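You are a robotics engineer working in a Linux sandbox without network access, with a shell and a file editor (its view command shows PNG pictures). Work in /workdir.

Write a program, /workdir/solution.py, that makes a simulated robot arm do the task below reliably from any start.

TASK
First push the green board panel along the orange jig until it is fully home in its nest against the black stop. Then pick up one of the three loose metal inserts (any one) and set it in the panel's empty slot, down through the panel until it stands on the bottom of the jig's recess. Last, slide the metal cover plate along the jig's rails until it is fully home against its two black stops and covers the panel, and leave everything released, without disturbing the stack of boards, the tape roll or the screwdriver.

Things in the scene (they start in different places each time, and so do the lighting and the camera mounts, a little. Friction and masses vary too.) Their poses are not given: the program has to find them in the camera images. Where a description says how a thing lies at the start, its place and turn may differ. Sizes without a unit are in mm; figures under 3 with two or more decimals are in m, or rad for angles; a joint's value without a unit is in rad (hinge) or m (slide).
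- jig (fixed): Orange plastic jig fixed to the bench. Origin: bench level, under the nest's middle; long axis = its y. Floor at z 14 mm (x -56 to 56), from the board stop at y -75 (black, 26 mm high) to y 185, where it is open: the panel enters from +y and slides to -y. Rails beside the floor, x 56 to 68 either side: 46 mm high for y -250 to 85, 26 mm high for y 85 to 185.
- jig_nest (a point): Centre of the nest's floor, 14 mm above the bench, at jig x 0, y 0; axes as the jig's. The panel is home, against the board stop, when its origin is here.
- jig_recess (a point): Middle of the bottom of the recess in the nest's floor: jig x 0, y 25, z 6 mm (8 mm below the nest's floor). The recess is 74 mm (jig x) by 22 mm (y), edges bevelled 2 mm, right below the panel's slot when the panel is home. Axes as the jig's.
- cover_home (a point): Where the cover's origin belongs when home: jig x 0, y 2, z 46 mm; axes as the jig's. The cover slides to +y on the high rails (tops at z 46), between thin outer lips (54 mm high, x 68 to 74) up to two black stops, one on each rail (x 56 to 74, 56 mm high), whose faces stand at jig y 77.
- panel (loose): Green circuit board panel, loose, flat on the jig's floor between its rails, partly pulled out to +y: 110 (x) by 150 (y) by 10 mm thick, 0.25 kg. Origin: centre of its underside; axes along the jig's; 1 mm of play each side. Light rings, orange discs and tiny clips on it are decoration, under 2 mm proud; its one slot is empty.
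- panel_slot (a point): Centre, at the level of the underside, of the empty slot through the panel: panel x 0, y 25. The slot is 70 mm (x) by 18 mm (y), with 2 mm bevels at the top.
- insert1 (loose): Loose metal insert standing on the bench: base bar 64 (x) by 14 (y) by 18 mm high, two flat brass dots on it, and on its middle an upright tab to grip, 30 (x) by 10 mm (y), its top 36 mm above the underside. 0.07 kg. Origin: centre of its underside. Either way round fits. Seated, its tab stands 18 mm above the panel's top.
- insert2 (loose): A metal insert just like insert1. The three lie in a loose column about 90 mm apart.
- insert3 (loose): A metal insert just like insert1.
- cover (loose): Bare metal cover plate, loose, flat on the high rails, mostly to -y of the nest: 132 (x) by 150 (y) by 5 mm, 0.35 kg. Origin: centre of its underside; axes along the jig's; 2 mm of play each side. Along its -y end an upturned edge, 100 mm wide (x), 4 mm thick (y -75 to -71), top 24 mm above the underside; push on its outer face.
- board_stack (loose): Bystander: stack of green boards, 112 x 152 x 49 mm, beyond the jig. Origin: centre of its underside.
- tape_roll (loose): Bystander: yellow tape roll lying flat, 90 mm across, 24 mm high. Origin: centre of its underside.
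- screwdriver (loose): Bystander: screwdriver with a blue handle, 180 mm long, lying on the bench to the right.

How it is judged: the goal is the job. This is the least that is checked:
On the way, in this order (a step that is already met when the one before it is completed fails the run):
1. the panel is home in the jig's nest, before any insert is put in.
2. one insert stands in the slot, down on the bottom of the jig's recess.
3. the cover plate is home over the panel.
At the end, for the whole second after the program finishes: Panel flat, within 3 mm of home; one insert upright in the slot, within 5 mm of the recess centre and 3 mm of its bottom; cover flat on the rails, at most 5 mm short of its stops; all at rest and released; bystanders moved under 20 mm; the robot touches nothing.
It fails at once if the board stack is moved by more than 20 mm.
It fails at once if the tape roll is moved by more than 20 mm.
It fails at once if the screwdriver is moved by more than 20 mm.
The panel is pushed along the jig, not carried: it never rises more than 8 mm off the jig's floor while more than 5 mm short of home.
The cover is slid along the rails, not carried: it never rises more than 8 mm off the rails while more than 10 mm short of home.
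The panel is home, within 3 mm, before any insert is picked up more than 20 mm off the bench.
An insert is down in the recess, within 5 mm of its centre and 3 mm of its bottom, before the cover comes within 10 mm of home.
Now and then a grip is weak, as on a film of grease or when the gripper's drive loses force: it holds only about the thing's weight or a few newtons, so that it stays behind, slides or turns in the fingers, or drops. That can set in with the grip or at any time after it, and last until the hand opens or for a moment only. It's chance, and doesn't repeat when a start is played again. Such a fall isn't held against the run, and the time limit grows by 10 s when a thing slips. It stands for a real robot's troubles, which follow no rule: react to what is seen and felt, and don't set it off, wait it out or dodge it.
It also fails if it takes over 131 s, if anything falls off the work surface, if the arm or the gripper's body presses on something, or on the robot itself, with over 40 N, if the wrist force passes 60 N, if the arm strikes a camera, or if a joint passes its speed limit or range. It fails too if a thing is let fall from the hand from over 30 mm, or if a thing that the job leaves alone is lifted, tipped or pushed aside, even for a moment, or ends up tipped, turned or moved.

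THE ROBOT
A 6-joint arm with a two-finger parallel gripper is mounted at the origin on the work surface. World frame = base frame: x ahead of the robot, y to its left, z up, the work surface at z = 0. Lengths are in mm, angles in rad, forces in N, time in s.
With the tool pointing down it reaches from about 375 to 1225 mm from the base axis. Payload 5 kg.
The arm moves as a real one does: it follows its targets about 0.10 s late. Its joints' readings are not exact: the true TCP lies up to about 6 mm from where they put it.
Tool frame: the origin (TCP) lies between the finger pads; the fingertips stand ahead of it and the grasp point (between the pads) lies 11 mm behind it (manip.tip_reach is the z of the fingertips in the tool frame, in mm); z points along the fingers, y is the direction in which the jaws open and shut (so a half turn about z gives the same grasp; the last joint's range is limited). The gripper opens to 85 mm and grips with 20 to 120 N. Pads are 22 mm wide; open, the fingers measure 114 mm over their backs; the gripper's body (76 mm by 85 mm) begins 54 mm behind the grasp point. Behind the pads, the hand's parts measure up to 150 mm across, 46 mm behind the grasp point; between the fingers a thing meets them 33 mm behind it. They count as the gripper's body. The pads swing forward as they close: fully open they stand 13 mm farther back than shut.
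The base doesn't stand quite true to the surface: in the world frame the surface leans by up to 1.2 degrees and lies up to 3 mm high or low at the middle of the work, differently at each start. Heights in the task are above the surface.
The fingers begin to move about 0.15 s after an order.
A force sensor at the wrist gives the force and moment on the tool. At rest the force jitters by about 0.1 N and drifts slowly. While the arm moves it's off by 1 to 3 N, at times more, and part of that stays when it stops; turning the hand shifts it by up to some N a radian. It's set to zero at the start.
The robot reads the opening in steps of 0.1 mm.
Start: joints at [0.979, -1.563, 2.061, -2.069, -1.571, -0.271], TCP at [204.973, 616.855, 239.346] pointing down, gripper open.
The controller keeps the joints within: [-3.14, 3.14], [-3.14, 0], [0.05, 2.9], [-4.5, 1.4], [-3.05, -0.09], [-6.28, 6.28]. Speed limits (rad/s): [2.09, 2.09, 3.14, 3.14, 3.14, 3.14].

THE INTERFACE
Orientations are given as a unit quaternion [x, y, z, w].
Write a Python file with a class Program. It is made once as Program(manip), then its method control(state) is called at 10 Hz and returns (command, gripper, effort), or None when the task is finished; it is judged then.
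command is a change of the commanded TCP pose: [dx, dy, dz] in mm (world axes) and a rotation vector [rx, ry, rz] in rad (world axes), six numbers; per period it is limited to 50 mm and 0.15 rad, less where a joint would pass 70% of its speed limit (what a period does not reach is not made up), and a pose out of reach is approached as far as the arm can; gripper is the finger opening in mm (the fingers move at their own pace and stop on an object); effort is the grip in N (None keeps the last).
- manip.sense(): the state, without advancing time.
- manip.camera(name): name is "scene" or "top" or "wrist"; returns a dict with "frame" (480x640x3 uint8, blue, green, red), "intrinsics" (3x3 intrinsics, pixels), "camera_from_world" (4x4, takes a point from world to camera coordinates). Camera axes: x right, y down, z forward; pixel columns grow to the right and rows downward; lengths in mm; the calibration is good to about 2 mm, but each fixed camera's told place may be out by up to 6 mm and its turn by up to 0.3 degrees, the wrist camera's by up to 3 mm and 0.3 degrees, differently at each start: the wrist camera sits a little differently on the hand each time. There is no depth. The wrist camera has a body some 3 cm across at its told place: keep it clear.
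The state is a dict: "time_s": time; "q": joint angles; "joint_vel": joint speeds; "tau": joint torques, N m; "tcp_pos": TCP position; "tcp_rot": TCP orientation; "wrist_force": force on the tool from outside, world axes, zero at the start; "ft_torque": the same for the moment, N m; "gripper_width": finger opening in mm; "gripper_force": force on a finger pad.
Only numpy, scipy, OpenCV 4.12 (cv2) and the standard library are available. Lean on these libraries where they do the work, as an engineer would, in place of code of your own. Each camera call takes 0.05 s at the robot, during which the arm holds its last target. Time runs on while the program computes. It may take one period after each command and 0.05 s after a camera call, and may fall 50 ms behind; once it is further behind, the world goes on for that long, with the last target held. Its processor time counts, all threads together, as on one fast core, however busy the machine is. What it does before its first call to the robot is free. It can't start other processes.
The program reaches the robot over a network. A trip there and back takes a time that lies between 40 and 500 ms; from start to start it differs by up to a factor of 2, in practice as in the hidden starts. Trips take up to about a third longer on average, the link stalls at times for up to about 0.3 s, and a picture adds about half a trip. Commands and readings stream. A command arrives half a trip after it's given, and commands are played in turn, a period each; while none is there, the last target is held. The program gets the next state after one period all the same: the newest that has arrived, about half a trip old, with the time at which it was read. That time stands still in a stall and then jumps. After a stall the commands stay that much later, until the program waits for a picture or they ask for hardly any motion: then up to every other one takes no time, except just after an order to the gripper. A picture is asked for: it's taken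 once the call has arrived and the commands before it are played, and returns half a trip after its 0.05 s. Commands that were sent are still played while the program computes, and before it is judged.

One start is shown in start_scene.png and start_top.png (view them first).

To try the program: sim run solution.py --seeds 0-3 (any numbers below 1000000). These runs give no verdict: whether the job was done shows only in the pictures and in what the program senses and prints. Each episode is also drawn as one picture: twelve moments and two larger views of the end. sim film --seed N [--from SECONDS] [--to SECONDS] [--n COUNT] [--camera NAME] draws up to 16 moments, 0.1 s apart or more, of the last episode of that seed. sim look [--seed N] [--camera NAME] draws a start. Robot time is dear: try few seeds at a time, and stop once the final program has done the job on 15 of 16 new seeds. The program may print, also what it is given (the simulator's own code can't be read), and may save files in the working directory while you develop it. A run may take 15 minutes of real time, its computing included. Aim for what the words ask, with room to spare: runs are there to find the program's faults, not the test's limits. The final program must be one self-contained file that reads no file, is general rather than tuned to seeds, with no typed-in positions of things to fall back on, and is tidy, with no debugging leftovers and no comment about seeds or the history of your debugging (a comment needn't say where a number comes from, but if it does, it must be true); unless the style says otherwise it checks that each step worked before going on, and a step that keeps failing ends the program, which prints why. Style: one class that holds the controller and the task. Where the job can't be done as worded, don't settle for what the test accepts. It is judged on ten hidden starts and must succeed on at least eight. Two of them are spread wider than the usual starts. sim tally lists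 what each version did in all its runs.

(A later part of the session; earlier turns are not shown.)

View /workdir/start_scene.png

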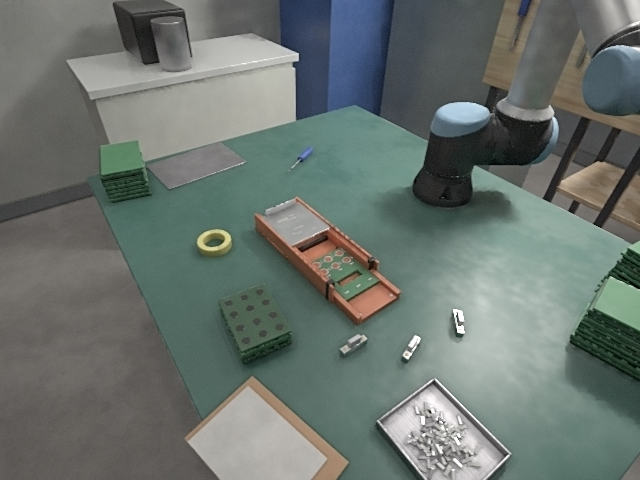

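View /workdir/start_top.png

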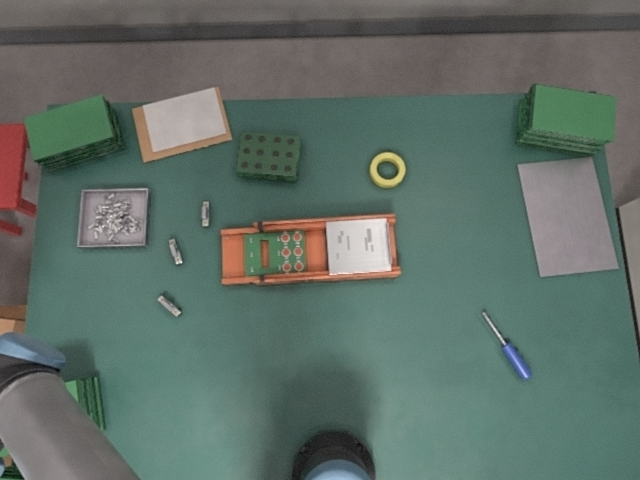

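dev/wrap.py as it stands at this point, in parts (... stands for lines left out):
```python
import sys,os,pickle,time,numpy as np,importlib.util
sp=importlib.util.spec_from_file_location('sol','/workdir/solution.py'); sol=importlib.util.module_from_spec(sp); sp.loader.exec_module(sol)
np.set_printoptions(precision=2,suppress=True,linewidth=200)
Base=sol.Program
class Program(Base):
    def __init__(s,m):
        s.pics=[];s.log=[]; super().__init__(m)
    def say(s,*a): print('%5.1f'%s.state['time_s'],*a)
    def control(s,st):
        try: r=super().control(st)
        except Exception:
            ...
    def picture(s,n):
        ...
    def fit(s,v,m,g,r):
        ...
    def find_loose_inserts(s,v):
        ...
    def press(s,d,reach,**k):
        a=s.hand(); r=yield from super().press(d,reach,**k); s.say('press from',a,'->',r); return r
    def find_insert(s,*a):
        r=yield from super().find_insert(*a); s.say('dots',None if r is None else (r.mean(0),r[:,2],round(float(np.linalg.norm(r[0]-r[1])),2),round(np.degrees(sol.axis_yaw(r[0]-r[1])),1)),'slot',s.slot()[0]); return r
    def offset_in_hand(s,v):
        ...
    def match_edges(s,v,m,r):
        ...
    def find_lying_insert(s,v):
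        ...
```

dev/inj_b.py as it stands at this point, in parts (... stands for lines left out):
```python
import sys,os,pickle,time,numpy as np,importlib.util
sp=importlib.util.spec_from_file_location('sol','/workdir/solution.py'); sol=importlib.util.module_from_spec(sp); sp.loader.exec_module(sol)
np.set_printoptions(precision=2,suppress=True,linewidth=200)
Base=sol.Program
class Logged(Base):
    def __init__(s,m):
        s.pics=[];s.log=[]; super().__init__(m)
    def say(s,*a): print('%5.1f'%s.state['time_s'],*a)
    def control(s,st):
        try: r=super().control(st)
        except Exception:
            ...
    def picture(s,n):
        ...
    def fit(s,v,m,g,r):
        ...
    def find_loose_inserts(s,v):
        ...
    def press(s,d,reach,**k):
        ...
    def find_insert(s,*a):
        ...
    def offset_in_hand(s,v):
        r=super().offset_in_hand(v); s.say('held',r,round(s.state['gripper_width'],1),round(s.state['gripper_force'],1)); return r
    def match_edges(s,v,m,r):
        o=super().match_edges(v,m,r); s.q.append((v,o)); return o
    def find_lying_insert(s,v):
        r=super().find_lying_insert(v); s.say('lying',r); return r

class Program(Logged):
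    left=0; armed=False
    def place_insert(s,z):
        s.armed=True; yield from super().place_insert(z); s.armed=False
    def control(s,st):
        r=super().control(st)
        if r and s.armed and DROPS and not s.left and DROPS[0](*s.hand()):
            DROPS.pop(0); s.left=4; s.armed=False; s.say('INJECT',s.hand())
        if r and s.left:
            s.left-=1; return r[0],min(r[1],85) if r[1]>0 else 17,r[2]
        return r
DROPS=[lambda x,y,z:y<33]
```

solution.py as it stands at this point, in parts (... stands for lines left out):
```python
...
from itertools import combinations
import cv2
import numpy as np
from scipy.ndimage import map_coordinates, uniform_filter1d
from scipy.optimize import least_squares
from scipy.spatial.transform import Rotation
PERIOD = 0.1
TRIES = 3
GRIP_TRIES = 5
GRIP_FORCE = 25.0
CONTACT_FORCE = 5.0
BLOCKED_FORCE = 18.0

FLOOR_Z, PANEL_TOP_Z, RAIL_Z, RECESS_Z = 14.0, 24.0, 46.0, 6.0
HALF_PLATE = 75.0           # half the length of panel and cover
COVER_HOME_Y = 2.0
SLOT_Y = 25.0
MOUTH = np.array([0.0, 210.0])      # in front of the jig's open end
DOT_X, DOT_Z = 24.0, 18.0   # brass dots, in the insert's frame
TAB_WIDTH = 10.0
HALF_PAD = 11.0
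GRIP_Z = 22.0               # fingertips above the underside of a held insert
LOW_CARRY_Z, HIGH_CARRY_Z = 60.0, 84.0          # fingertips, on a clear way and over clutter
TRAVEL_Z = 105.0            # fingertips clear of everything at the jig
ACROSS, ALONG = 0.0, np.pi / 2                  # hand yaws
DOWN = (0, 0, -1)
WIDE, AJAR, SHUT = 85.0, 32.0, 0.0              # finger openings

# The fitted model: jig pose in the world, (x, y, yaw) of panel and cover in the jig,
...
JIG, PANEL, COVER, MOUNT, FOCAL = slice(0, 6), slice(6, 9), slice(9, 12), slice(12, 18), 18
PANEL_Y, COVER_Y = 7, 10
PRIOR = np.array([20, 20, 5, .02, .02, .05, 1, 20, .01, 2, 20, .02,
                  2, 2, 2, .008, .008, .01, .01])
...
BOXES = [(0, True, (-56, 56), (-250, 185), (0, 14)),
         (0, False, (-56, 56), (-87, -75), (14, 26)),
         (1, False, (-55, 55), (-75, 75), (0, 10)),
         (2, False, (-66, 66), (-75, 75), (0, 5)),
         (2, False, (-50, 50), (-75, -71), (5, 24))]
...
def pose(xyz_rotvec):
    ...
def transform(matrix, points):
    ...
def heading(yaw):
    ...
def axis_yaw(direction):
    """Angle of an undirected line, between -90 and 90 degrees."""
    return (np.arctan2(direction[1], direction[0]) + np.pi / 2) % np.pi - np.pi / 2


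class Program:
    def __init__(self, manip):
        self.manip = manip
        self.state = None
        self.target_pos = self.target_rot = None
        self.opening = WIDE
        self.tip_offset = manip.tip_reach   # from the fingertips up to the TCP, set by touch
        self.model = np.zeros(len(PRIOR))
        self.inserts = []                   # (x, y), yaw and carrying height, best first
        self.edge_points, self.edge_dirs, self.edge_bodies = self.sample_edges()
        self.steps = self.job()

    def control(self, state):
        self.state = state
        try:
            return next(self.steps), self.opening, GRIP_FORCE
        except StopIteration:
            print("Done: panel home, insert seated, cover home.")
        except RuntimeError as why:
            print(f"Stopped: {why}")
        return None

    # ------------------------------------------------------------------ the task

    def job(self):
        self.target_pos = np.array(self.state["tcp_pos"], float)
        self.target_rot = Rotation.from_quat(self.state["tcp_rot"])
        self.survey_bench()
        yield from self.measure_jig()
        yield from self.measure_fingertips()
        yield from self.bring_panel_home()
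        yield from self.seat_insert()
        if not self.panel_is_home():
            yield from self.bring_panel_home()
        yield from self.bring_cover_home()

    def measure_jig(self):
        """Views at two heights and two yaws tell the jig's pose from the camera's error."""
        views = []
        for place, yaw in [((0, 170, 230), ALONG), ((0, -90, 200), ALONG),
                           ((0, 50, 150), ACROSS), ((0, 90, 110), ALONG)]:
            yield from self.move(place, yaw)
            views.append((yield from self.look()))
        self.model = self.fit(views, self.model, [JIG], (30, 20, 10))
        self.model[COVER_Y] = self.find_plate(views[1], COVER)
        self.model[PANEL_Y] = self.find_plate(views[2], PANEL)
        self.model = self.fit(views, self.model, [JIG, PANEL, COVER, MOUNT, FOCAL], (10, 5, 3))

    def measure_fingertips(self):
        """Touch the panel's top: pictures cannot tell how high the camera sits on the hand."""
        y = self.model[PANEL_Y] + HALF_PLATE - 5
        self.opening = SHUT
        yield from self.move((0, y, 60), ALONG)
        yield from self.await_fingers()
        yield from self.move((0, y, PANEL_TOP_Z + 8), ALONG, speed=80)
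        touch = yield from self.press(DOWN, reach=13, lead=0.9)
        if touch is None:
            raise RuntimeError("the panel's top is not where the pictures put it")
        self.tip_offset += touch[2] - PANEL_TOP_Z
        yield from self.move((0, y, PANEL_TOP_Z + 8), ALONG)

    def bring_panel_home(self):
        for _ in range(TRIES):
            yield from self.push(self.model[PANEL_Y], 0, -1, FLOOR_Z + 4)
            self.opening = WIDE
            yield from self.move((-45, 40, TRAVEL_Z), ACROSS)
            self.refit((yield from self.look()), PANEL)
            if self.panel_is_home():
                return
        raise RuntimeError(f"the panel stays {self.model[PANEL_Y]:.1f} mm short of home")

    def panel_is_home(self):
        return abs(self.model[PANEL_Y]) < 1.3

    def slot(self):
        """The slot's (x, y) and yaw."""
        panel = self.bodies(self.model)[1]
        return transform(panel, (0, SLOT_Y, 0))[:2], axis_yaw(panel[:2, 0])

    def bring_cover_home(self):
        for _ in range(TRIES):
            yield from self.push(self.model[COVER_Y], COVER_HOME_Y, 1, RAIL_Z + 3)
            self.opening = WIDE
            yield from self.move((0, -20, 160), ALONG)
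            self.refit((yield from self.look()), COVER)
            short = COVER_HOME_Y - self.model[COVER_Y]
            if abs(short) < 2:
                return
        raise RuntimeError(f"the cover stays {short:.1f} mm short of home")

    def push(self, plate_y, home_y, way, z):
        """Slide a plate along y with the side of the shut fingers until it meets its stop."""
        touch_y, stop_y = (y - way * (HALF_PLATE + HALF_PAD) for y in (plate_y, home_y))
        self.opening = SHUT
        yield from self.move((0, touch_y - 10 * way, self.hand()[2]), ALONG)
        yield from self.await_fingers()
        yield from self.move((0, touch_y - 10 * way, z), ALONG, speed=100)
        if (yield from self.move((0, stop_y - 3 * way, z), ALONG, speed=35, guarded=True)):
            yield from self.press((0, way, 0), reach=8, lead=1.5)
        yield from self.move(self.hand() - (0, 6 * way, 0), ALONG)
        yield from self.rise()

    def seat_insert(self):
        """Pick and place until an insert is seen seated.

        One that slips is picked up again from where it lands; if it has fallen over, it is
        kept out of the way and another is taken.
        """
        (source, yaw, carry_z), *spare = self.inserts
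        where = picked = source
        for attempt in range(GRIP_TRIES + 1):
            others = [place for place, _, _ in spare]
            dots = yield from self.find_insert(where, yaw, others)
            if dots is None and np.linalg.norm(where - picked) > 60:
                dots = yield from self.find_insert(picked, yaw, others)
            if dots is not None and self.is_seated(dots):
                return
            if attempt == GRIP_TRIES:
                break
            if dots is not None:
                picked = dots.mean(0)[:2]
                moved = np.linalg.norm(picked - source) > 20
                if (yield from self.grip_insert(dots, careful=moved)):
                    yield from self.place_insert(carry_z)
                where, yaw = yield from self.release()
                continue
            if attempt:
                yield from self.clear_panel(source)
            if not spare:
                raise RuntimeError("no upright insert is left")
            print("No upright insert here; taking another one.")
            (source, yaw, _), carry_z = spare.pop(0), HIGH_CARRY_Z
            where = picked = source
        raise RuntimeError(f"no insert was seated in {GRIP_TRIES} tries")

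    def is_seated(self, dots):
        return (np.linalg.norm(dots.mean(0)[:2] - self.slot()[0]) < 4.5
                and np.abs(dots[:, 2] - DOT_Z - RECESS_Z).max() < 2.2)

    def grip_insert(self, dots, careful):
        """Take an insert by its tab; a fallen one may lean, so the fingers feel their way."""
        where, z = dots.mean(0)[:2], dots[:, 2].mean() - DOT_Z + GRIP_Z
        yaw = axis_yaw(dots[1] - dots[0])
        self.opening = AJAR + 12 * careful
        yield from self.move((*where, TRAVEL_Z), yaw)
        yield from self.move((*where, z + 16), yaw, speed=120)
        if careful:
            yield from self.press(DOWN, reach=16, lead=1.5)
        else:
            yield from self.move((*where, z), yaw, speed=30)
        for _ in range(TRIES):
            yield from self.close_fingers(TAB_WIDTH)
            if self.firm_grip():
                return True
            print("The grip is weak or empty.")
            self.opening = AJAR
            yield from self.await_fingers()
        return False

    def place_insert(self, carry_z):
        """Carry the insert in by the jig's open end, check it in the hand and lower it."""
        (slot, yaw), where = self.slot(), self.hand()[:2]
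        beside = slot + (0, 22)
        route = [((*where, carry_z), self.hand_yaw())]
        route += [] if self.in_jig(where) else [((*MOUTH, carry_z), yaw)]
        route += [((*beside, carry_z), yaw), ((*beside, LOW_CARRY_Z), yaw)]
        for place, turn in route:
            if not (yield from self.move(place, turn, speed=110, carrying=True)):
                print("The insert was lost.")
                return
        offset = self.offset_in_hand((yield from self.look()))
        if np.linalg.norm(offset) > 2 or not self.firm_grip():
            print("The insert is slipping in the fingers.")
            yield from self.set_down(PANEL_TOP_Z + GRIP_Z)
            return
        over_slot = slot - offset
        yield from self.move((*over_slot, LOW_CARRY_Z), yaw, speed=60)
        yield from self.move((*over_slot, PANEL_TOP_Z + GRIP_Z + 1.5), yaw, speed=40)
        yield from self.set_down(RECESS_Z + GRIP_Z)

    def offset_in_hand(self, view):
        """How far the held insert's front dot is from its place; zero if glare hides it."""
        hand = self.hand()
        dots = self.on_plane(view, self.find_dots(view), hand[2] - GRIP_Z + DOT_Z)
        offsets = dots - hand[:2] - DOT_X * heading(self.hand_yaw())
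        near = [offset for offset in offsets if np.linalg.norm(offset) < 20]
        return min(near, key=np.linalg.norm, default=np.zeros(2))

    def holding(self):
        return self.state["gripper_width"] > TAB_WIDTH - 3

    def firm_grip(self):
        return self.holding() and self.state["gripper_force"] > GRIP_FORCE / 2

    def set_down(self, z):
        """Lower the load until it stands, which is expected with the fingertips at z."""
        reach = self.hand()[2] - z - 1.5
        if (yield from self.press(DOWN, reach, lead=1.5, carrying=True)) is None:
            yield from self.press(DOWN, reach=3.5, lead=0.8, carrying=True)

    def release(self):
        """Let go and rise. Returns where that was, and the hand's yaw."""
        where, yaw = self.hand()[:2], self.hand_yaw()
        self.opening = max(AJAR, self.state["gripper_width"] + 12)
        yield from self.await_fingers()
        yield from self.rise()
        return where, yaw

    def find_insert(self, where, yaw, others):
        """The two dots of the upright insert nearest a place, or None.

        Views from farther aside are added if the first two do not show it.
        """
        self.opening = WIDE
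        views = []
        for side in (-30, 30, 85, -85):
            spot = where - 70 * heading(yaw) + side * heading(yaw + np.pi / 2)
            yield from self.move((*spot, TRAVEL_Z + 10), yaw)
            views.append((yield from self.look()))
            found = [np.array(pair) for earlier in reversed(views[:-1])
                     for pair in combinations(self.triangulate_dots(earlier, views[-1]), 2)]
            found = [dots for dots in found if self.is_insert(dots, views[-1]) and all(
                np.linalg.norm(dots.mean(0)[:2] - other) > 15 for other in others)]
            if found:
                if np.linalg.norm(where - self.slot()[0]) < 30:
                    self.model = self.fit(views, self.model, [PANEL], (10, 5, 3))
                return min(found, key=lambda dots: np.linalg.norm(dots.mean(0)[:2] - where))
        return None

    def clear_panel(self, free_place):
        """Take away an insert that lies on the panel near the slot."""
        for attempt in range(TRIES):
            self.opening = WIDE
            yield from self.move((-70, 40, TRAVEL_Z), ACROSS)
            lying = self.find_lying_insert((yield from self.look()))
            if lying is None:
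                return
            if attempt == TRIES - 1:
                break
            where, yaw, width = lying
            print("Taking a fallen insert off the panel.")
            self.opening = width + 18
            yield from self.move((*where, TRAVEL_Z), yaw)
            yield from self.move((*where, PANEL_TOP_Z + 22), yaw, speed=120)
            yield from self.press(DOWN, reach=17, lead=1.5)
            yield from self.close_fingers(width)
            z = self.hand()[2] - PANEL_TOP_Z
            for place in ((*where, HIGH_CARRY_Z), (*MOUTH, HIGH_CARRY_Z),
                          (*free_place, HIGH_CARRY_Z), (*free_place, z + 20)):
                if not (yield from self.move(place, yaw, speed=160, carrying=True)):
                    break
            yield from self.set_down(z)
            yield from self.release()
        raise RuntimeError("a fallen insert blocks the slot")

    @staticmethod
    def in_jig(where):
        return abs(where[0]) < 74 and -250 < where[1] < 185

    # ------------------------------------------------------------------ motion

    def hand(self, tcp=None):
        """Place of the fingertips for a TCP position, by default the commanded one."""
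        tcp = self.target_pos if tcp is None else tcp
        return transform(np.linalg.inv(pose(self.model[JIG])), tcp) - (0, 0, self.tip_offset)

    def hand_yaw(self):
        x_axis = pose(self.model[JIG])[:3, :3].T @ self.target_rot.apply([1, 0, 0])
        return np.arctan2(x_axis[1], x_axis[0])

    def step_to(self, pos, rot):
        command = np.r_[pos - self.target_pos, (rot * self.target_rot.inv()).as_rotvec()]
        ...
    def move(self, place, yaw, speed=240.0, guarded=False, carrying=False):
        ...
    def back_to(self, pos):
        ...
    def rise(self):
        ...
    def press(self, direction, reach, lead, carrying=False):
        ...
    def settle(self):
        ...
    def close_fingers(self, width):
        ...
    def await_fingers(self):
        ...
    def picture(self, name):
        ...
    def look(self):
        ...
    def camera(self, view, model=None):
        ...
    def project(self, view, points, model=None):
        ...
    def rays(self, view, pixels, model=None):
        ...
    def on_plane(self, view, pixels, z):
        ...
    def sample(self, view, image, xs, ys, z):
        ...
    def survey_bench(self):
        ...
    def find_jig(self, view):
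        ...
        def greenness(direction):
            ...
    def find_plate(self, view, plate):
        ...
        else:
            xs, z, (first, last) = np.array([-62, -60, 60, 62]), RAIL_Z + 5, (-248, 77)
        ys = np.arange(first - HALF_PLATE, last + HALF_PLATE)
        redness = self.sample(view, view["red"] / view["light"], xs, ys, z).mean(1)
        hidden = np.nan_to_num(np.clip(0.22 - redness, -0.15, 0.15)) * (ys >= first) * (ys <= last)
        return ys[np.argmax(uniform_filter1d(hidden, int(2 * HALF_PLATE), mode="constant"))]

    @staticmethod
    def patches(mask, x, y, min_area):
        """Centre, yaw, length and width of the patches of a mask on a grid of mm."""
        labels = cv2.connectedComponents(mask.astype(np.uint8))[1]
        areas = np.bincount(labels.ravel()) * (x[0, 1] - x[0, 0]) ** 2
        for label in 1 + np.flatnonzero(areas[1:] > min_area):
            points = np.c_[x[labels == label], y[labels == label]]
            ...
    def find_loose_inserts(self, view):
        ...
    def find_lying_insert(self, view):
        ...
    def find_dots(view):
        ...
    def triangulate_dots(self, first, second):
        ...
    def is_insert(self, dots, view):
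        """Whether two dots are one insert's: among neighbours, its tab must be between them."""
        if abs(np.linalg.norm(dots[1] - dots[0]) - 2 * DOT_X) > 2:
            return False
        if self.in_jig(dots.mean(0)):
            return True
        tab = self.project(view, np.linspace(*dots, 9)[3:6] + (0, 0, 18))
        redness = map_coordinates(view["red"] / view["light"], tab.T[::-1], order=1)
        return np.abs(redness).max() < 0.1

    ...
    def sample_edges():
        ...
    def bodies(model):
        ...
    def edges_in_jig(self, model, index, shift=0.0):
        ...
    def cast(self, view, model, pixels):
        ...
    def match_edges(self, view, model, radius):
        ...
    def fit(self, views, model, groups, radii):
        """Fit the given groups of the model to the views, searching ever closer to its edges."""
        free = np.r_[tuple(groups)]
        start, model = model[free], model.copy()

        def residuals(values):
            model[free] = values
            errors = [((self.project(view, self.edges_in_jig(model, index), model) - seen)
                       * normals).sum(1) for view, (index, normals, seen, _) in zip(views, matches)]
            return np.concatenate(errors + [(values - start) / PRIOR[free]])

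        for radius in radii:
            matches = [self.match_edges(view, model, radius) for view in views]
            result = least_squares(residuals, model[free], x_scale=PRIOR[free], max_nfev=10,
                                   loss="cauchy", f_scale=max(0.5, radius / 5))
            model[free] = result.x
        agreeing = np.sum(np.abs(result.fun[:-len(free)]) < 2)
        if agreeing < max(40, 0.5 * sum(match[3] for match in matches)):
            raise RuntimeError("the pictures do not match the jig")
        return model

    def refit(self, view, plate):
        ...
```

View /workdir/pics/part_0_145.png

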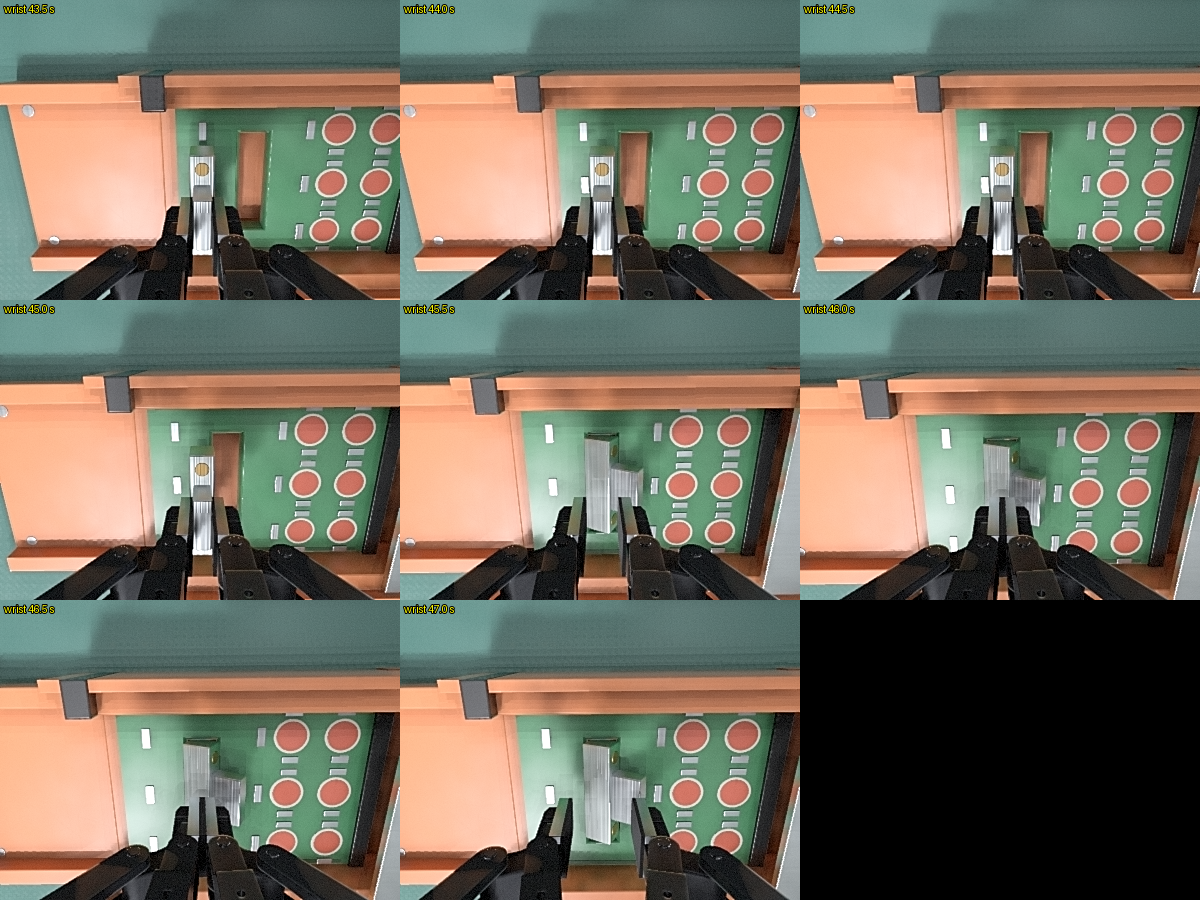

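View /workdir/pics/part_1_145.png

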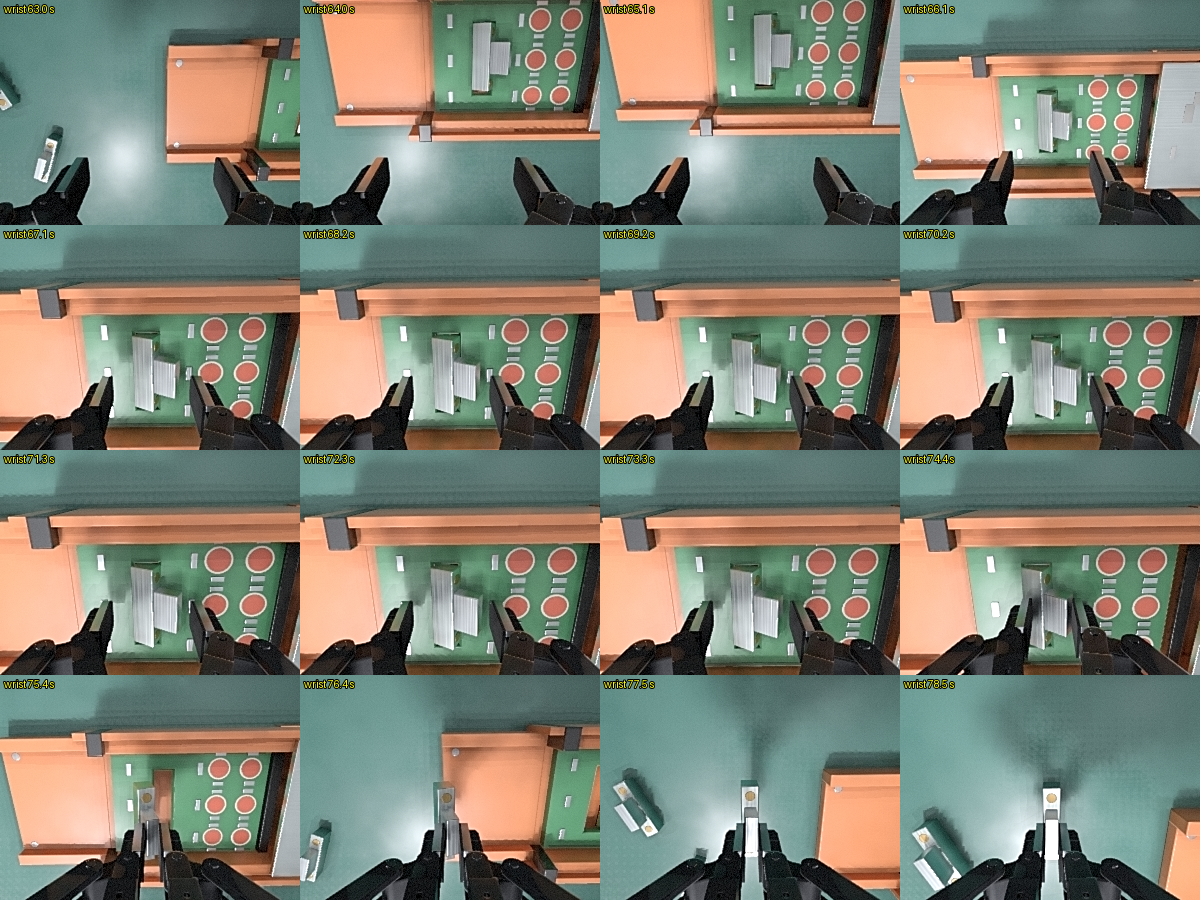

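```bash
cd /workdir; python3 - <<'E'
s=open('solution.py').read()
def rep(a,b):
    global s
    assert s.count(a)==1,(s.count(a),a); s=s.replace(a,b)
def sect(a,b,new):
    global s
    i=s.index(a); j=s.index(b,i); s=s[:i]+new+s[j:]
rep("= 60.0, 84.0","= 63.0, 84.0")
rep("reach=13, lead=0.9","reach=13, lead=1.1")
rep("SLOT_Y = 25.0\n","SLOT_Y = 25.0\nLAY_BY = np.array([0.0, 50.0])      # flat of the panel beside the slot\n")
rep("np.abs(result.fun[:-len(free)]) < 2)","np.abs(result.fun[:-len(free)]) < 0.7 * radii[-1])")
rep("max(40, 0.5 * sum","max(40, 0.4 * sum")
sect("    def seat_insert(self):","    def is_seated(",'''    def seat_insert(self):
        """Pick and place until an insert is seen seated.

        One that slips is picked up again from where it lands. If it has fallen over and
        cannot be stood up, another is taken.
        """
        (source, yaw, carry_z), *spare = self.inserts
        dots = yield from self.find_insert(source, yaw, spare)
        for _ in range(GRIP_TRIES):
            while dots is None:
                if not spare:
                    raise RuntimeError("no upright insert is left")
                print("No upright insert here; taking another one.")
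                (source, yaw, _), carry_z = spare.pop(0), HIGH_CARRY_Z
                dots = yield from self.find_insert(source, yaw, spare)
            picked, picked_yaw = dots.mean(0)[:2], axis_yaw(dots[1] - dots[0])
            if (yield from self.grip_insert(dots, careful=np.linalg.norm(picked - source) > 20)):
                yield from self.place_insert(carry_z)
            where, yaw = yield from self.release()
            dots = yield from self.find_insert(where, yaw, spare)
            if dots is None and self.in_jig(where) and (yield from self.clear_panel(source)):
                dots = yield from self.find_insert(LAY_BY, ACROSS, spare)
            if dots is None and np.linalg.norm(where - picked) > 60:
                dots = yield from self.find_insert(picked, picked_yaw, spare, sides=(-30, 30))
            if dots is not None and self.is_seated(dots):
                return
        raise RuntimeError(f"no insert was seated in {GRIP_TRIES} tries")

''')
sect("    def place_insert(self, carry_z):","    def offset_in_hand(",'''    def place_insert(self, carry_z):
        """Carry the insert in by the jig's open end, check it in the hand and lower it."""
        (slot, yaw), where = self.slot(), self.hand()[:2]
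        route = [((*where, carry_z), self.hand_yaw())]
        route += [] if self.in_jig(where) else [((*MOUTH, carry_z), yaw)]
        route += [((*slot, carry_z), yaw), ((*slot, LOW_CARRY_Z), yaw)]
        for place, turn in route:
            if not (yield from self.move(place, turn, speed=110, carrying=True)):
                break
        offset = self.offset_in_hand((yield from self.look()))
        if not self.holding():
            print("The insert was lost.")
        elif np.linalg.norm(offset) > 1.8:
            print("The insert has shifted in the fingers.")
            yield from self.move((*LAY_BY, LOW_CARRY_Z), yaw, speed=60)
            yield from self.set_down(PANEL_TOP_Z + GRIP_Z)
        else:
            yield from self.move((*(slot - offset), PANEL_TOP_Z + GRIP_Z + 2), yaw, speed=40)
            yield from self.set_down(RECESS_Z + GRIP_Z)

''')
rep('''    def firm_grip(self):
        return self.holding() and self.state["gripper_force"] > GRIP_FORCE / 2

''','')
rep("if self.firm_grip():",'if self.holding() and self.state["gripper_force"] > GRIP_FORCE / 2:')
rep("def find_insert(self, where, yaw, others):","def find_insert(self, where, yaw, others, sides=(-30, 30, 85, -85)):")
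rep("for side in (-30, 30, 85, -85):","for side in sides:")
rep("> 15 for other in others)]","> 15 for other, _, _ in others)]")
rep('"""The two dots of the upright insert nearest a place, or None.','"""The two dots of the upright insert nearest a place, `others` aside, or None.')
sect("    def clear_panel(self","    @staticmethod\n    def in_jig",'''    def clear_panel(self, free_place):
        """Deal with an insert lying near the slot. True if it now stands beside the slot.

        One that lies half in the slot is stood up by the closing fingers; one that lies flat
        is taken away to a free place on the bench.
        """
        for attempt in range(TRIES):
            self.opening = WIDE
            yield from self.move((-70, 40, TRAVEL_Z), ACROSS)
            lying = self.find_lying_insert((yield from self.look()))
            if lying is None:
                return False
            if attempt == TRIES - 1:
                break
            where, yaw, width = lying
            print("Picking up a fallen insert.")
            self.opening = width + 18
            yield from self.move((*where, TRAVEL_Z), yaw)
            yield from self.move((*where, PANEL_TOP_Z + 18), yaw, speed=120)
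            yield from self.press(DOWN, reach=13, lead=1.5)
            yield from self.close_fingers(TAB_WIDTH)
            grip_z = self.hand()[2]
            stood_up = self.holding() and self.state["gripper_width"] < 16
            if stood_up:
                route = [((*where, LOW_CARRY_Z), yaw), ((*LAY_BY, LOW_CARRY_Z), ACROSS)]
            else:
                route = [((*xy, HIGH_CARRY_Z), yaw) for xy in (where, MOUTH, free_place)]
                route.append(((*free_place, grip_z - RECESS_Z), yaw))
            for place, turn in route:
                if not (yield from self.move(place, turn, speed=140, carrying=True)):
                    break
            yield from self.set_down(grip_z if stood_up else grip_z - PANEL_TOP_Z)
            yield from self.release()
            if stood_up:
                return True
        raise RuntimeError("a fallen insert blocks the slot")

''')
open('solution.py','w').write(s)
w=open('dev/wrap.py').read().replace("def find_insert(s,*a):","def find_insert(s,*a,**k):").replace("super().find_insert(*a)","super().find_insert(*a,**k)")
open('dev/wrap.py','w').write(w)
E
cat > dev/mkinj.py <<'E'
w=open('dev/wrap.py').read()
inj=w.replace("class Program(Base)","class Logged(Base)")+'''
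class Program(Logged):
    left=0; armed=False
    def place_insert(s,z):
        s.armed=True; yield from super().place_insert(z); s.armed=False
    def control(s,st):
        r=super().control(st)
        if r and s.armed and DROPS and not s.left and DROPS[0](*s.hand()):
            DROPS.pop(0); s.left=4; s.armed=False; s.say('INJECT',s.hand())
        if r and s.left:
            s.left-=1; return r[0],min(r[1],85) if r[1]>0 else 17,r[2]
        return r
'''
for n,d in dict(b="lambda x,y,z:y<41",c="lambda x,y,z:y<104",d="lambda x,y,z:y<193",e="lambda x,y,z:y<30 and z<46").items():
    open('dev/inj_%s.py'%n,'w').write(inj+"DROPS=[%s]\n"%d)
E
python3 dev/mkinj.py; sim run dev/inj_b.py --seeds 145;  sim run dev/inj_c.py --seeds 102; sim run dev/inj_d.py --seeds 124
```

```text
seed 145: ran (71.81 s, 0.51 s of it while the program computed)
  peaks (forces smoothed over 0.04 s; joint_speed as a share of its limit): {'wrist_N': 54.94, 'joint_speed': 0.45}
  printed:
      0.0 fit [453.83 -22.19   2.39] [-0.19 -0.17 -7.3 ] panel [ 0.   63.29] 0.0 cover [   0.   -150.08] 0.09s agree 0.99
      0.0 inserts [([59.0, 287.0], -65, 63.0), ([-70.0, 333.0], -22, 63.0), ([28.0, 379.0], 24, 84.0)]
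     13.0 coarse agree 0.70
     13.0 fit [454.16 -19.51  -0.53] [-0.38 -0.48 -6.9 ] panel [-0.02 63.99] -0.02 cover [   0.05 -155.24] mount [-0.74 -0.18  0.09] [-0.19  0.35 -0.61] 0.05 0.36s agree 0.87
     19.8 press from [  0.   133.99  32.  ] -> [  0.19 134.    23.59]
     26.6 press from [-0. 89. 18.] -> [-0.08 85.56 17.98]
     30.1 fit panel [ 0.77 -0.26] -0.03 cover [   0.05 -155.24] 0.07s agree 0.75
     34.4 dots (array([ 60.62, 288.31,  17.67]), array([17.54, 17.8 ]), 48.04, np.float64(-65.0)) slot [ 0.78 24.74]
     42.8 INJECT [ 0.73 36.54 63.  ]
     43.7 held [0. 0.] 7.4 0.0
     45.1 press from [ 0.78 24.74 48.  ] -> None
     45.2 press from [ 0.78 24.74 48.  ] -> None
     52.9 dots None slot [ 0.78 24.74]
     54.9 lying (array([ 3.  , 21.26]), np.float64(0.022998351775317172), np.float64(37.235366742879734))
    Picking up a fallen insert.
     62.0 press from [ 3.   21.26 42.  ] -> None
    Stopped: the arm does not reach its target
    log 20170
seed 145 drawn, picture: /workdir/pics/film_17_145.png
1 run
seed 102: ran (98.49 s, 0.89 s of it while the program computed)
  peaks (forces smoothed over 0.04 s; joint_speed as a share of its limit): {'wrist_N': 26.44, 'joint_speed': 0.45}
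  printed:
      0.0 fit [ 439.95 -123.85    7.54] [ 1.62 -0.22 -4.91] panel [ 0.   52.72] 0.0 cover [   0.   -118.87] 0.09s agree 1.00
      0.0 inserts [([82.0, 426.0], 8, 63.0), ([-92.0, 458.0], -60, 63.0), ([-16.0, 499.0], 71, 63.0)]
     14.3 coarse agree 0.67
     14.3 fit [ 434.82 -125.57   -8.83] [ 0.75 -0.16 -4.7 ] panel [-0.04 53.05] -0.01 cover [   0.04 -120.68] mount [-1.95 -1.52 -0.31] [ 0.04  0.5  -0.62] 0.38 0.56s agree 0.83
     19.8 press from [  0.   123.05  32.  ] -> [  0.19 123.    29.03]
     26.5 press from [ 0. 89. 18.] -> [-0.09 86.11 17.94]
     30.2 fit panel [ 0.31 -0.14] -0.14 cover [   0.04 -120.68] 0.07s agree 0.75
     35.4 dots (array([ 86.02, 430.07,  18.18]), array([18.28, 18.08]), 47.91, np.float64(8.2)) slot [ 0.37 24.86]
     45.2 INJECT [ 0.23 96.23 63.  ]
     47.3 held [0. 0.] 0.0 0.0
    The insert was lost.
     52.6 fit panel [ 0.37 -0.21] -0.17 cover [   0.04 -120.68] 0.07s agree 0.94
     52.6 dots (array([-7.4 , 95.  , 32.06]), array([31.98, 32.14]), 47.93, np.float64(-4.1)) slot [ 0.44 24.79]
     62.0 press from [-7.4  95.   52.06] -> None
     65.6 held [-0.66 -0.56] 9.2 26.5
     75.1 press from [ 1.09 25.35 48.  ] -> None
     76.8 press from [ 1.09 25.35 29.5 ] -> [ 1.26 25.25 28.25]
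     81.7 fit panel [ 0.39 -0.07] -0.12 cover [   0.04 -120.68] 0.08s agree 0.95
     81.7 dots (array([ 1.26, 24.9 , 23.69]), array([23.77, 23.61]), 48.02, np.float64(-0.6)) slot [ 0.44 24.93]
     94.0 press from [  0. -87.  49.] -> [  0.21 -83.32  49.27]
     96.4 fit panel [ 0.39 -0.07] -0.12 cover [0.75 1.99] 0.05s agree 0.95
    Done: panel home, insert seated, cover home.
    log 21293
seed 102 drawn, picture: /workdir/pics/film_18_102.png
1 run
seed 124: ran (84.61 s, 0.5 s of it while the program computed)
  peaks (forces smoothed over 0.04 s; joint_speed as a share of its limit): {'wrist_N': 18.52, 'joint_speed': 0.46}
  printed:
      0.0 fit [663.96  58.56   4.65] [0.66 2.18 6.01] panel [ 0.   75.87] 0.0 cover [   0.  -143.7] 0.08s agree 0.98
      0.0 inserts [([-143.0, 160.0], 77, 63.0), ([-142.0, 269.0], 9, 63.0), ([-182.0, 377.0], -68, 84.0)]
     13.1 coarse agree 0.59
     13.1 fit [651.23  63.98  -6.6 ] [0.53 1.04 6.65] panel [-0.05 76.9 ] 0.04 cover [   0.35 -145.45] mount [-0.94  2.04  0.41] [ 0.27  0.35 -0.77] 0.52 0.42s agree 0.79
     18.6 press from [  0.  146.9  32. ] -> [  0.16 146.89  27.84]
     25.9 press from [ 0. 89. 18.] -> [-0.1  86.04 17.97]
     29.6 fit panel [0.03 0.02] -0.21 cover [   0.35 -145.45] 0.06s agree 0.91
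     33.9 dots (array([-140.59,  163.87,   17.48]), array([17.34, 17.63]), 47.99, np.float64(76.6)) slot [ 0.12 25.02]
     38.2 INJECT [-140.59  163.87   24.56]
     39.9 held [ 2.2  12.51] 0.0 0.0
    The insert was lost.
     44.7 dots (array([-140.77,  163.86,   17.49]), array([17.48, 17.49]), 48.07, np.float64(76.0)) slot [ 0.12 25.02]
     54.7 held [ 0.81 -0.57] 9.0 31.5
     63.0 press from [-0.69 25.59 48.  ] -> [-0.52 25.56 30.5 ]
     67.6 fit panel [-0.22  0.15] -0.27 cover [   0.35 -145.45] 0.06s agree 0.91
     67.6 dots (array([-0.31, 25.32, 23.79]), array([23.66, 23.92]), 48.01, np.float64(-0.9)) slot [-0.1  25.15]
     80.5 press from [  0. -87.  49.] -> [  0.23 -83.54  49.18]
     82.7 fit panel [-0.22  0.15] -0.27 cover [0.58 2.14] 0.09s agree 0.91
    Done: panel home, insert seated, cover home.
    log 22540
seed 124 drawn, picture: /workdir/pics/film_19_124.png
1 run
```

```bash
cd /workdir; sim film --seed 145 --from 61.5 --to 69 --n 16 --camera wrist; python3 - <<'E'
import pickle,numpy as np
np.set_printoptions(precision=1,suppress=True)
for st,c,w in pickle.load(open('data/run_20170.pkl','rb'))['log']:
    if 62<st['time_s']<68.5: print('%.2f'%st['time_s'],st['tcp_pos'],c-st['tcp_pos'],round(w),round(st['gripper_width'],1),round(st['gripper_force'],1),st['wrist_force'])
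E
```

View /workdir/pics/part_2_145.png

```text
picture: /workdir/pics/part_2_145.png
62.02 [459.4   1.5  36.1] [ 0.   0.  -0.1] 49 55.2 0.0 [ 1.5 -2.6  0.4]
62.12 [459.4   1.5  36. ] [ 0. -0. -0.] 43 55.2 0.0 [ 1.6 -2.4 -0. ]
62.20 [459.4   1.5  36. ] [ 0. -0. -0.] 37 55.2 0.0 [ 1.6 -2.4  0.2]
62.33 [459.4   1.5  35.9] [ 0. -0.  0.] 31 55.2 0.0 [ 1.6 -2.6  0.2]
62.42 [459.4   1.5  36. ] [-0. -0. -0.] 25 55.2 0.0 [ 1.5 -2.5  0. ]
62.52 [459.4   1.5  36. ] [-0. -0. -0.] 19 50.1 0.0 [ 1.3 -2.7  0.1]
62.60 [459.4   1.5  35.9] [ 0. -0.  0.] 13 45.7 0.0 [ 1.6 -2.6 -0. ]
62.72 [459.5   1.4  36. ] [-0.1  0.1 -0. ] 0 38.1 0.0 [ 1.4 -2.4  0.3]
62.80 [459.4   1.5  36. ] [-0.  0. -0.] 0 33.8 7.9 [ 0.4 -1.5  6.5]
62.92 [460.1   1.1  36.5] [-0.7  0.4 -0.6] 0 30.9 21.8 [-2.3 -6.  18.2]
63.00 [460.1   1.   36.6] [-0.7  0.5 -0.6] 0 30.9 20.8 [-2.3 -5.3 16.2]
63.09 [460.1   1.   36.6] [-0.8  0.5  2.4] 0 30.9 20.8 [-2.  -5.3 16. ]
63.23 [460.1   1.   36.6] [-0.8  0.6 10.3] 0 30.9 20.8 [-2.2 -5.  16. ]
63.33 [460.1   1.   36.6] [-0.9  0.6 21. ] 0 30.9 20.8 [-2.2 -5.1 16. ]
63.42 [460.1   1.   36.6] [-1.   0.7 32.7] 0 30.9 20.8 [-2.1 -5.1 16.1]
63.48 [460.1   1.   36.7] [-1.1  0.8 43.3] 0 30.4 21.6 [-1.  -6.5 15.6]
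63.62 [460.    1.1  40.8] [-1.   0.8 47.1] 0 23.1 21.2 [ 1.3 -4.7  8.3]
63.72 [459.5   1.5  48. ] [-0.6  0.4 42.9] 0 12.3 21.3 [ 2.7 -0.9  0.2]
63.80 [459.2   1.6  56.4] [-0.1  1.5 34.6] 0 9.6 24.0 [ 1.7 -2.2 -0.6]
63.92 [459.2   1.7  69.5] [ 0.3  4.9 21.4] 0 9.6 24.2 [ 1.1 -2.  -1.5]
64.03 [459.2   1.8  80.6] [ 0.9 10.5 10.3] 0 9.6 24.2 [ 1.4 -2.9 -0.2]
64.12 [459.2   1.8  87.2] [ 1.7 17.9  3.6] 0 9.6 24.2 [ 1.3 -2.6 -0. ]
64.20 [459.1   2.   90.1] [ 2.6 26.7  0.6] 0 9.6 24.2 [ 1.8 -2.2 -0.3]
64.33 [459.3   4.2  90.9] [ 3.6 34.9 -0.2] 0 9.6 24.2 [ 1.3 -3.3 -0.8]
64.42 [459.5   7.3  90.9] [ 4.5 43.2 -0.3] 0 9.6 24.2 [ 1.7 -3.2 -0.9]
64.50 [460.   11.9  90.9] [ 5.4 51.  -0.3] 0 9.6 24.2 [ 1.4 -2.7 -0.4]
64.63 [461.1  21.8  90.8] [ 5.7 53.9 -0.3] 0 9.6 24.2 [ 1.4 -2.7 -1.2]
64.73 [462.   31.1  90.7] [ 6.1 58.  -0.3] 0 9.6 24.2 [ 1.2 -3.1 -0.8]
64.83 [463.2  41.6  90.7] [ 6.4 60.8 -0.3] 0 9.6 24.2 [ 1.3 -2.4 -1.1]
64.92 [464.2  51.2  90.6] [ 6.7 64.5 -0.4] 0 9.6 24.2 [ 1.7 -3.  -0.8]
65.02 [465.5  63.5  90.5] [ 6.8 65.1 -0.4] 0 9.6 24.2 [ 0.9 -2.1 -1.2]
65.10 [466.6  74.2  90.4] [ 7.  66.7 -0.3] 0 9.6 24.2 [ 1.3 -2.3 -1.1]
65.22 [468.3  90.7  90.4] [ 6.4 61.7 -0.4] 0 9.6 24.2 [ 2.1 -3.3 -1. ]
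65.31 [469.5 101.9  90.3] [ 6.4 60.9 -0.4] 0 9.6 24.2 [ 1.2 -3.5 -1.8]
65.42 [471.1 117.3  90.2] [ 5.7 54.5 -0.3] 0 9.6 24.2 [ 1.7 -2.2  0.2]
65.47 [471.7 122.7  90.2] [ 5.9 56.5 -0.3] 0 9.6 24.2 [ 2.1 -3.4 -0.7]
65.47 [471.7 122.7  90.2] [ 6.5 62.2 -0.4] 0 9.6 24.2 [ 2.1 -3.4 -0.7]
65.67 [474.2 147.1  90. ] [ 4.3 41.3 -0.2] 0 9.6 24.2 [ 2.  -1.8 -1.3]
65.82 [475.6 160.9  90. ] [ 3.  28.7 -0.2] 0 9.6 24.2 [ 2.3 -2.4 -0.5]
65.87 [475.9 163.7  89.9] [ 4.3 27.5 -0.1] 0 9.6 24.2 [ 1.6 -3.2 -0.8]
66.03 [477.2 175.7  89.8] [ 7.4 19.9 -0. ] 0 9.6 24.2 [ 1.1 -2.4 -1.1]
66.12 [477.8 181.6  89.8] [13.3 20.6 -0. ] 0 9.6 24.2 [ 1.9 -2.1 -0.7]
66.18 [478.1 184.9  89.8] [20.9 25.4  0. ] 0 9.6 24.2 [ 1.8 -3.1 -0.7]
66.33 [478.5 188.9  89.7] [29.4 30.5  0.1] 0 9.6 24.2 [ 1.1 -2.5 -0.9]
66.42 [479.5 190.6  89.7] [37.7 38.2  0.1] 0 9.6 24.2 [ 1.2 -3.2 -1.2]
66.52 [482.3 193.5  89.7] [43.8 44.4  0.1] 0 9.6 24.2 [ 1.2 -3.2 -0.9]
66.62 [487.6 198.8  89.7] [46.5 47.2  0.1] 0 9.6 24.2 [ 1.5 -2.8 -0.5]
66.72 [495.5 206.7  89.8] [45.2 45.9  0. ] 0 9.6 24.2 [ 1.2 -2.1 -0.3]
66.83 [504.7 216.   89.8] [40.3 41.   0. ] 0 9.6 24.2 [ 1.4 -3.  -0.6]
66.92 [513.  224.4  89.8] [33.6 34.2  0. ] 0 9.6 24.2 [ 1.1 -2.8 -0.5]
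67.03 [522.  233.6  89.8] [24.6 25.  -3.4] 0 9.6 24.2 [ 1.6 -3.3 -0.7]
67.12 [529.7 241.5  89.8] [ 16.9  17.1 -12.1] 0 9.6 24.2 [ 1.9 -2.8 -1.3]
67.22 [537.5 249.4  89.8] [  9.2   9.  -24. ] 0 9.6 24.2 [ 2.  -3.  -0.4]
67.30 [541.7 253.6  89.8] [  5.2   4.7 -37. ] 0 9.6 24.2 [ 2.4 -2.9 -1. ]
67.42 [545.7 257.7  89.7] [  1.3   0.6 -48.8] 0 9.6 24.2 [ 2.2 -2.2 -0.5]
67.49 [546.4 258.4  88.7] [  0.6  -0.2 -56.5] 0 9.6 24.2 [ 1.9 -2.4 -0.4]
67.60 [546.8 258.6  83.4] [  0.3  -0.4 -54.6] 0 9.6 24.2 [ 1.8 -2.   0.5]
67.71 [546.9 258.5  73. ] [  0.2  -0.3 -44.2] 0 9.6 24.2 [ 1.1 -2.6 -0.2]
67.79 [546.9 258.4  62.9] [  0.1  -0.3 -34.1] 0 9.6 24.2 [ 1.4 -2.3 -0.6]
67.89 [546.9 258.3  50.4] [  0.1  -0.2 -21.6] 0 9.6 24.2 [ 1.  -1.7 -0.7]
68.03 [546.8 258.2  36.3] [ 0.2 -0.  -7.5] 0 9.6 24.2 [ 1.8 -2.1 -2.1]
68.11 [549.1 258.8  33.2] [-2.1 -0.6 -4.4] 0 9.2 27.5 [-5.3  2.  49.7]
68.21 [549.8 258.8  31.6] [-2.7 -0.6 -2.8] 0 9.2 29.6 [-6.9  0.7 51.5]
68.31 [549.9 258.8  31.6] [-2.9 -0.6 -2.8] 0 9.2 30.1 [-7.3 -1.3 54.2]
68.42 [549.9 258.8  31.6] [-2.9 -0.6 -2.8] 0 9.2 30.0 [-7.2 -1.2 53.5]
68.49 [550.  258.8  31.6] [-2.9 -0.6 -2.8] 0 9.2 30.0 [-7.  -1.2 53.3]
```

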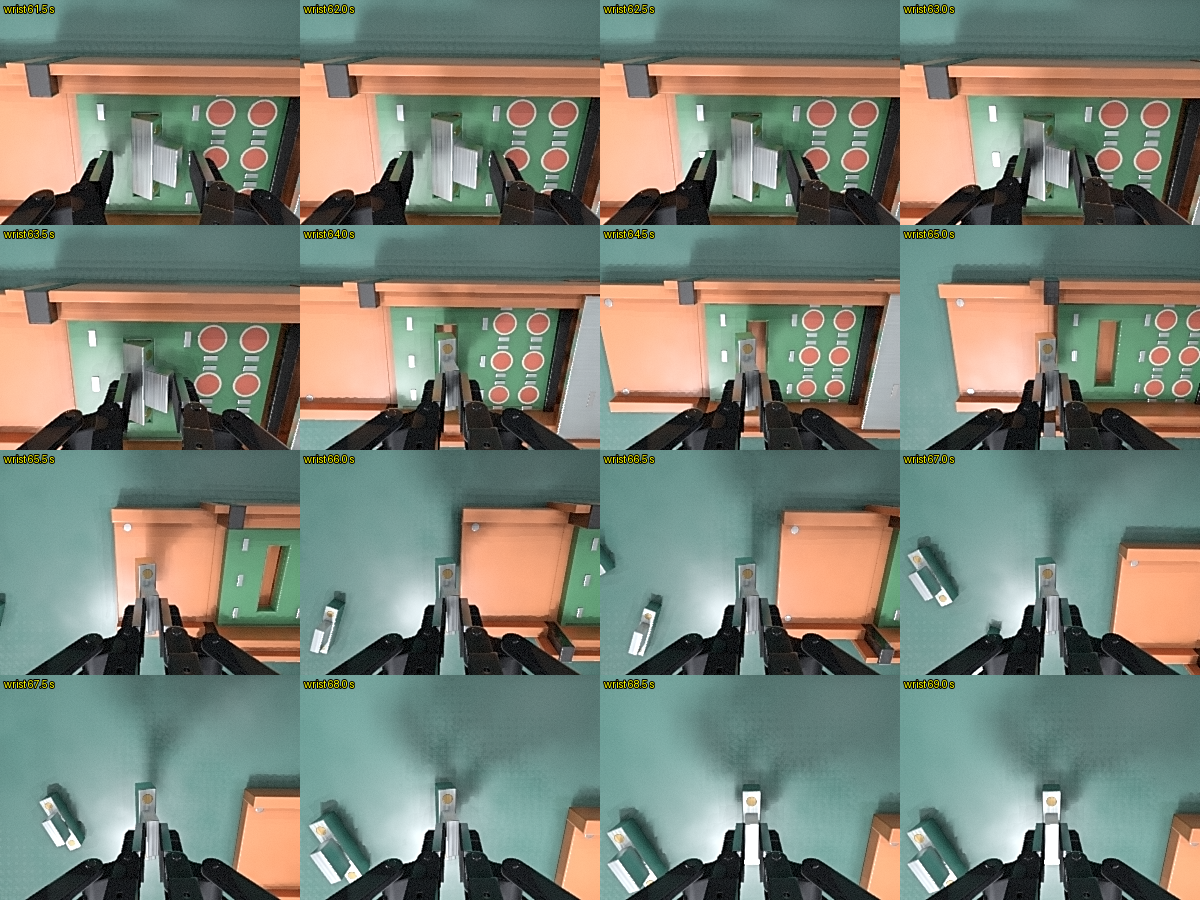

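```bash
cd /workdir; python3 - <<'E'
s=open('solution.py').read()
def rep(a,b):
    global s
    assert s.count(a)==1,(s.count(a),a); s=s.replace(a,b)
def sect(a,b,new):
    global s
    i=s.index(a); j=s.index(b,i); s=s[:i]+new+s[j:]
rep("is stood up by the closing fingers; one that lies flat\n        is taken away","swings upright as it is lifted; one that lies flat\n        is taken away")
sect("            stood_up = self.holding()","            for place, turn in route:\n                if not (yield from self.move(place, turn, speed=140",'''            yield from self.move((*where, LOW_CARRY_Z), yaw, speed=60)
            yield from self.settle()
            stood_up = self.holding() and self.state["gripper_width"] < 16
            if stood_up:
                route = [((*LAY_BY, LOW_CARRY_Z), ACROSS)]
            else:
                route = [((*xy, HIGH_CARRY_Z), yaw) for xy in (where, MOUTH, free_place)]
                route.append(((*free_place, INSERT_HEIGHT), yaw))
''')
rep("TAB_WIDTH = 10.0","TAB_WIDTH, INSERT_HEIGHT = 10.0, 36.0")
rep("+ (0, 0, 18))","+ (0, 0, INSERT_HEIGHT - DOT_Z))")
rep("""        if not self.holding():
            print("The insert was lost.")
        elif np.linalg.norm(offset) > 1.8:
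""","""        if offset is None and self.firm_grip():     # glare can hide the dot
            offset = np.zeros(2)
        if not self.holding():
            print("The insert was lost.")
        elif offset is None or np.linalg.norm(offset) > 1.8:
""")
rep("from its place; zero if glare hides it.","from its place, or None if it is not seen.")
rep("default=np.zeros(2))","default=None)")
rep('if self.holding() and self.state["gripper_force"] > GRIP_FORCE / 2:',"if self.firm_grip():")
rep('''> TAB_WIDTH - 3

''','''> TAB_WIDTH - 2

    def firm_grip(self):
        return self.holding() and self.state["gripper_force"] > GRIP_FORCE / 2

''')
rep('''        offset = self.offset_in_hand((yield from self.look()))
''','''        offset = self.offset_in_hand((yield from self.look()))
        yield np.zeros(6)                           # for a reading as new as the picture
''')
open('solution.py','w').write(s)
E
python3 dev/mkinj.py; cat dev/wrap.py > dev/reach.py; cat >> dev/reach.py <<'E'
    def job(s):
        s.target_pos=np.array(s.state['tcp_pos']); s.target_rot=sol.Rotation.from_quat(s.state['tcp_rot'])
        for p in ((400,250,230),(330,0,110),(290,0,110)):
            yield from s.move(p,0.); yield from s.settle(); s.say(s.state['tcp_pos'],s.state['q'],s.state['wrist_force'])
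E
sim run dev/reach.py --seeds 1; sim run dev/inj_b.py --seeds 145
```

```text
seed 1: ran (7.67 s)
  peaks (forces smoothed over 0.04 s; joint_speed as a share of its limit): {'wrist_N': 0.88, 'joint_speed': 0.31}
  printed:
      2.9 [399.93 250.15 238.01] [ 0.18 -1.9   2.34 -2.01 -1.57  0.18] [-6.89  0.16 -0.16]
      5.1 [330.04   0.28 118.09] [-0.55 -2.13  2.68 -2.13 -1.57 -0.55] [-6.86 -0.07  0.19]
      6.1 [290.37  -0.01 117.97] [-0.64 -2.29  2.73 -2.01 -1.57 -0.64] [-6.73  0.22 -0.02]
    Done: panel home, insert seated, cover home.
    log 24604
seed 1 drawn, picture: /workdir/pics/film_20_1.png
1 run
seed 145: ran (125.64 s, 0.57 s of it while the program computed)
  peaks (forces smoothed over 0.04 s; joint_speed as a share of its limit): {'wrist_N': 19.33, 'joint_speed': 0.5}
  printed:
      0.0 fit [453.83 -22.19   2.39] [-0.19 -0.17 -7.3 ] panel [ 0.   63.29] 0.0 cover [   0.   -150.08] 0.09s agree 0.99
      0.0 inserts [([59.0, 287.0], -65, 63.0), ([-70.0, 333.0], -22, 63.0), ([28.0, 379.0], 24, 84.0)]
     13.0 coarse agree 0.70
     13.0 fit [454.14 -19.5   -0.52] [-0.38 -0.46 -6.9 ] panel [-0.01 63.99] -0.01 cover [   0.08 -155.24] mount [-0.73 -0.18  0.1 ] [-0.19  0.35 -0.62] 0.05 0.59s agree 0.87
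     19.8 press from [  0.   133.99  32.  ] -> [  0.09 133.99  23.61]
     26.6 press from [ 0. 89. 18.] -> [-0.07 85.56 17.99]
     30.1 fit panel [ 0.6  -0.26] -0.02 cover [   0.08 -155.24] 0.05s agree 0.71
     34.4 dots (array([ 60.63, 288.29,  17.7 ]), array([17.57, 17.82]), 48.05, np.float64(-65.0)) slot [ 0.61 24.74]
    The grip is weak or empty.
     44.4 INJECT [ 0.57 36.55 63.  ]
     45.3 held None 7.4 0.0
    The insert was lost.
     53.8 dots None slot [ 0.61 24.74]
     55.5 lying (array([ 3.14, 21.55]), np.float64(-0.005771168474261401), np.float64(37.142746911628485))
    Picking up a fallen insert.
     62.6 press from [ 3.14 21.55 42.  ] -> None
     69.4 press from [ 0. 50. 63.] -> [ 0.09 49.98 53.81]
     73.5 fit panel [0.71 2.88] -0.34 cover [   0.08 -155.24] 0.08s agree 0.83
     73.5 dots (array([ 0.95, 59.28, 42.24]), array([42.18, 42.3 ]), 47.88, np.float64(-0.6)) slot [ 0.85 27.88]
     81.8 press from [ 0.95 59.28 62.24] -> None
     84.6 held [-0.56 -0.63] 9.2 26.2
     92.4 press from [ 1.41 28.51 48.  ] -> None
     93.6 press from [ 1.41 28.51 29.5 ] -> [ 1.47 28.49 28.43]
     98.1 fit panel [0.61 2.91] -0.32 cover [   0.08 -155.24] 0.09s agree 0.90
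     98.1 dots (array([ 1.62, 28.37, 24.33]), array([24.19, 24.46]), 47.88, np.float64(-0.9)) slot [ 0.75 27.91]
    104.9 press from [ 0. 89. 18.] -> [-0.1  85.69 17.97]
    108.4 fit panel [ 0.88 -0.25] -0.03 cover [   0.08 -155.24] 0.05s agree 0.73
    121.3 press from [  0. -87.  49.] -> [  0.11 -83.31  49.14]
    123.8 fit panel [ 0.88 -0.25] -0.03 cover [0.31 2.17] 0.07s agree 0.95
    Done: panel home, insert seated, cover home.
    log 25136
seed 145 drawn, picture: /workdir/pics/film_21_145.png
1 run
```

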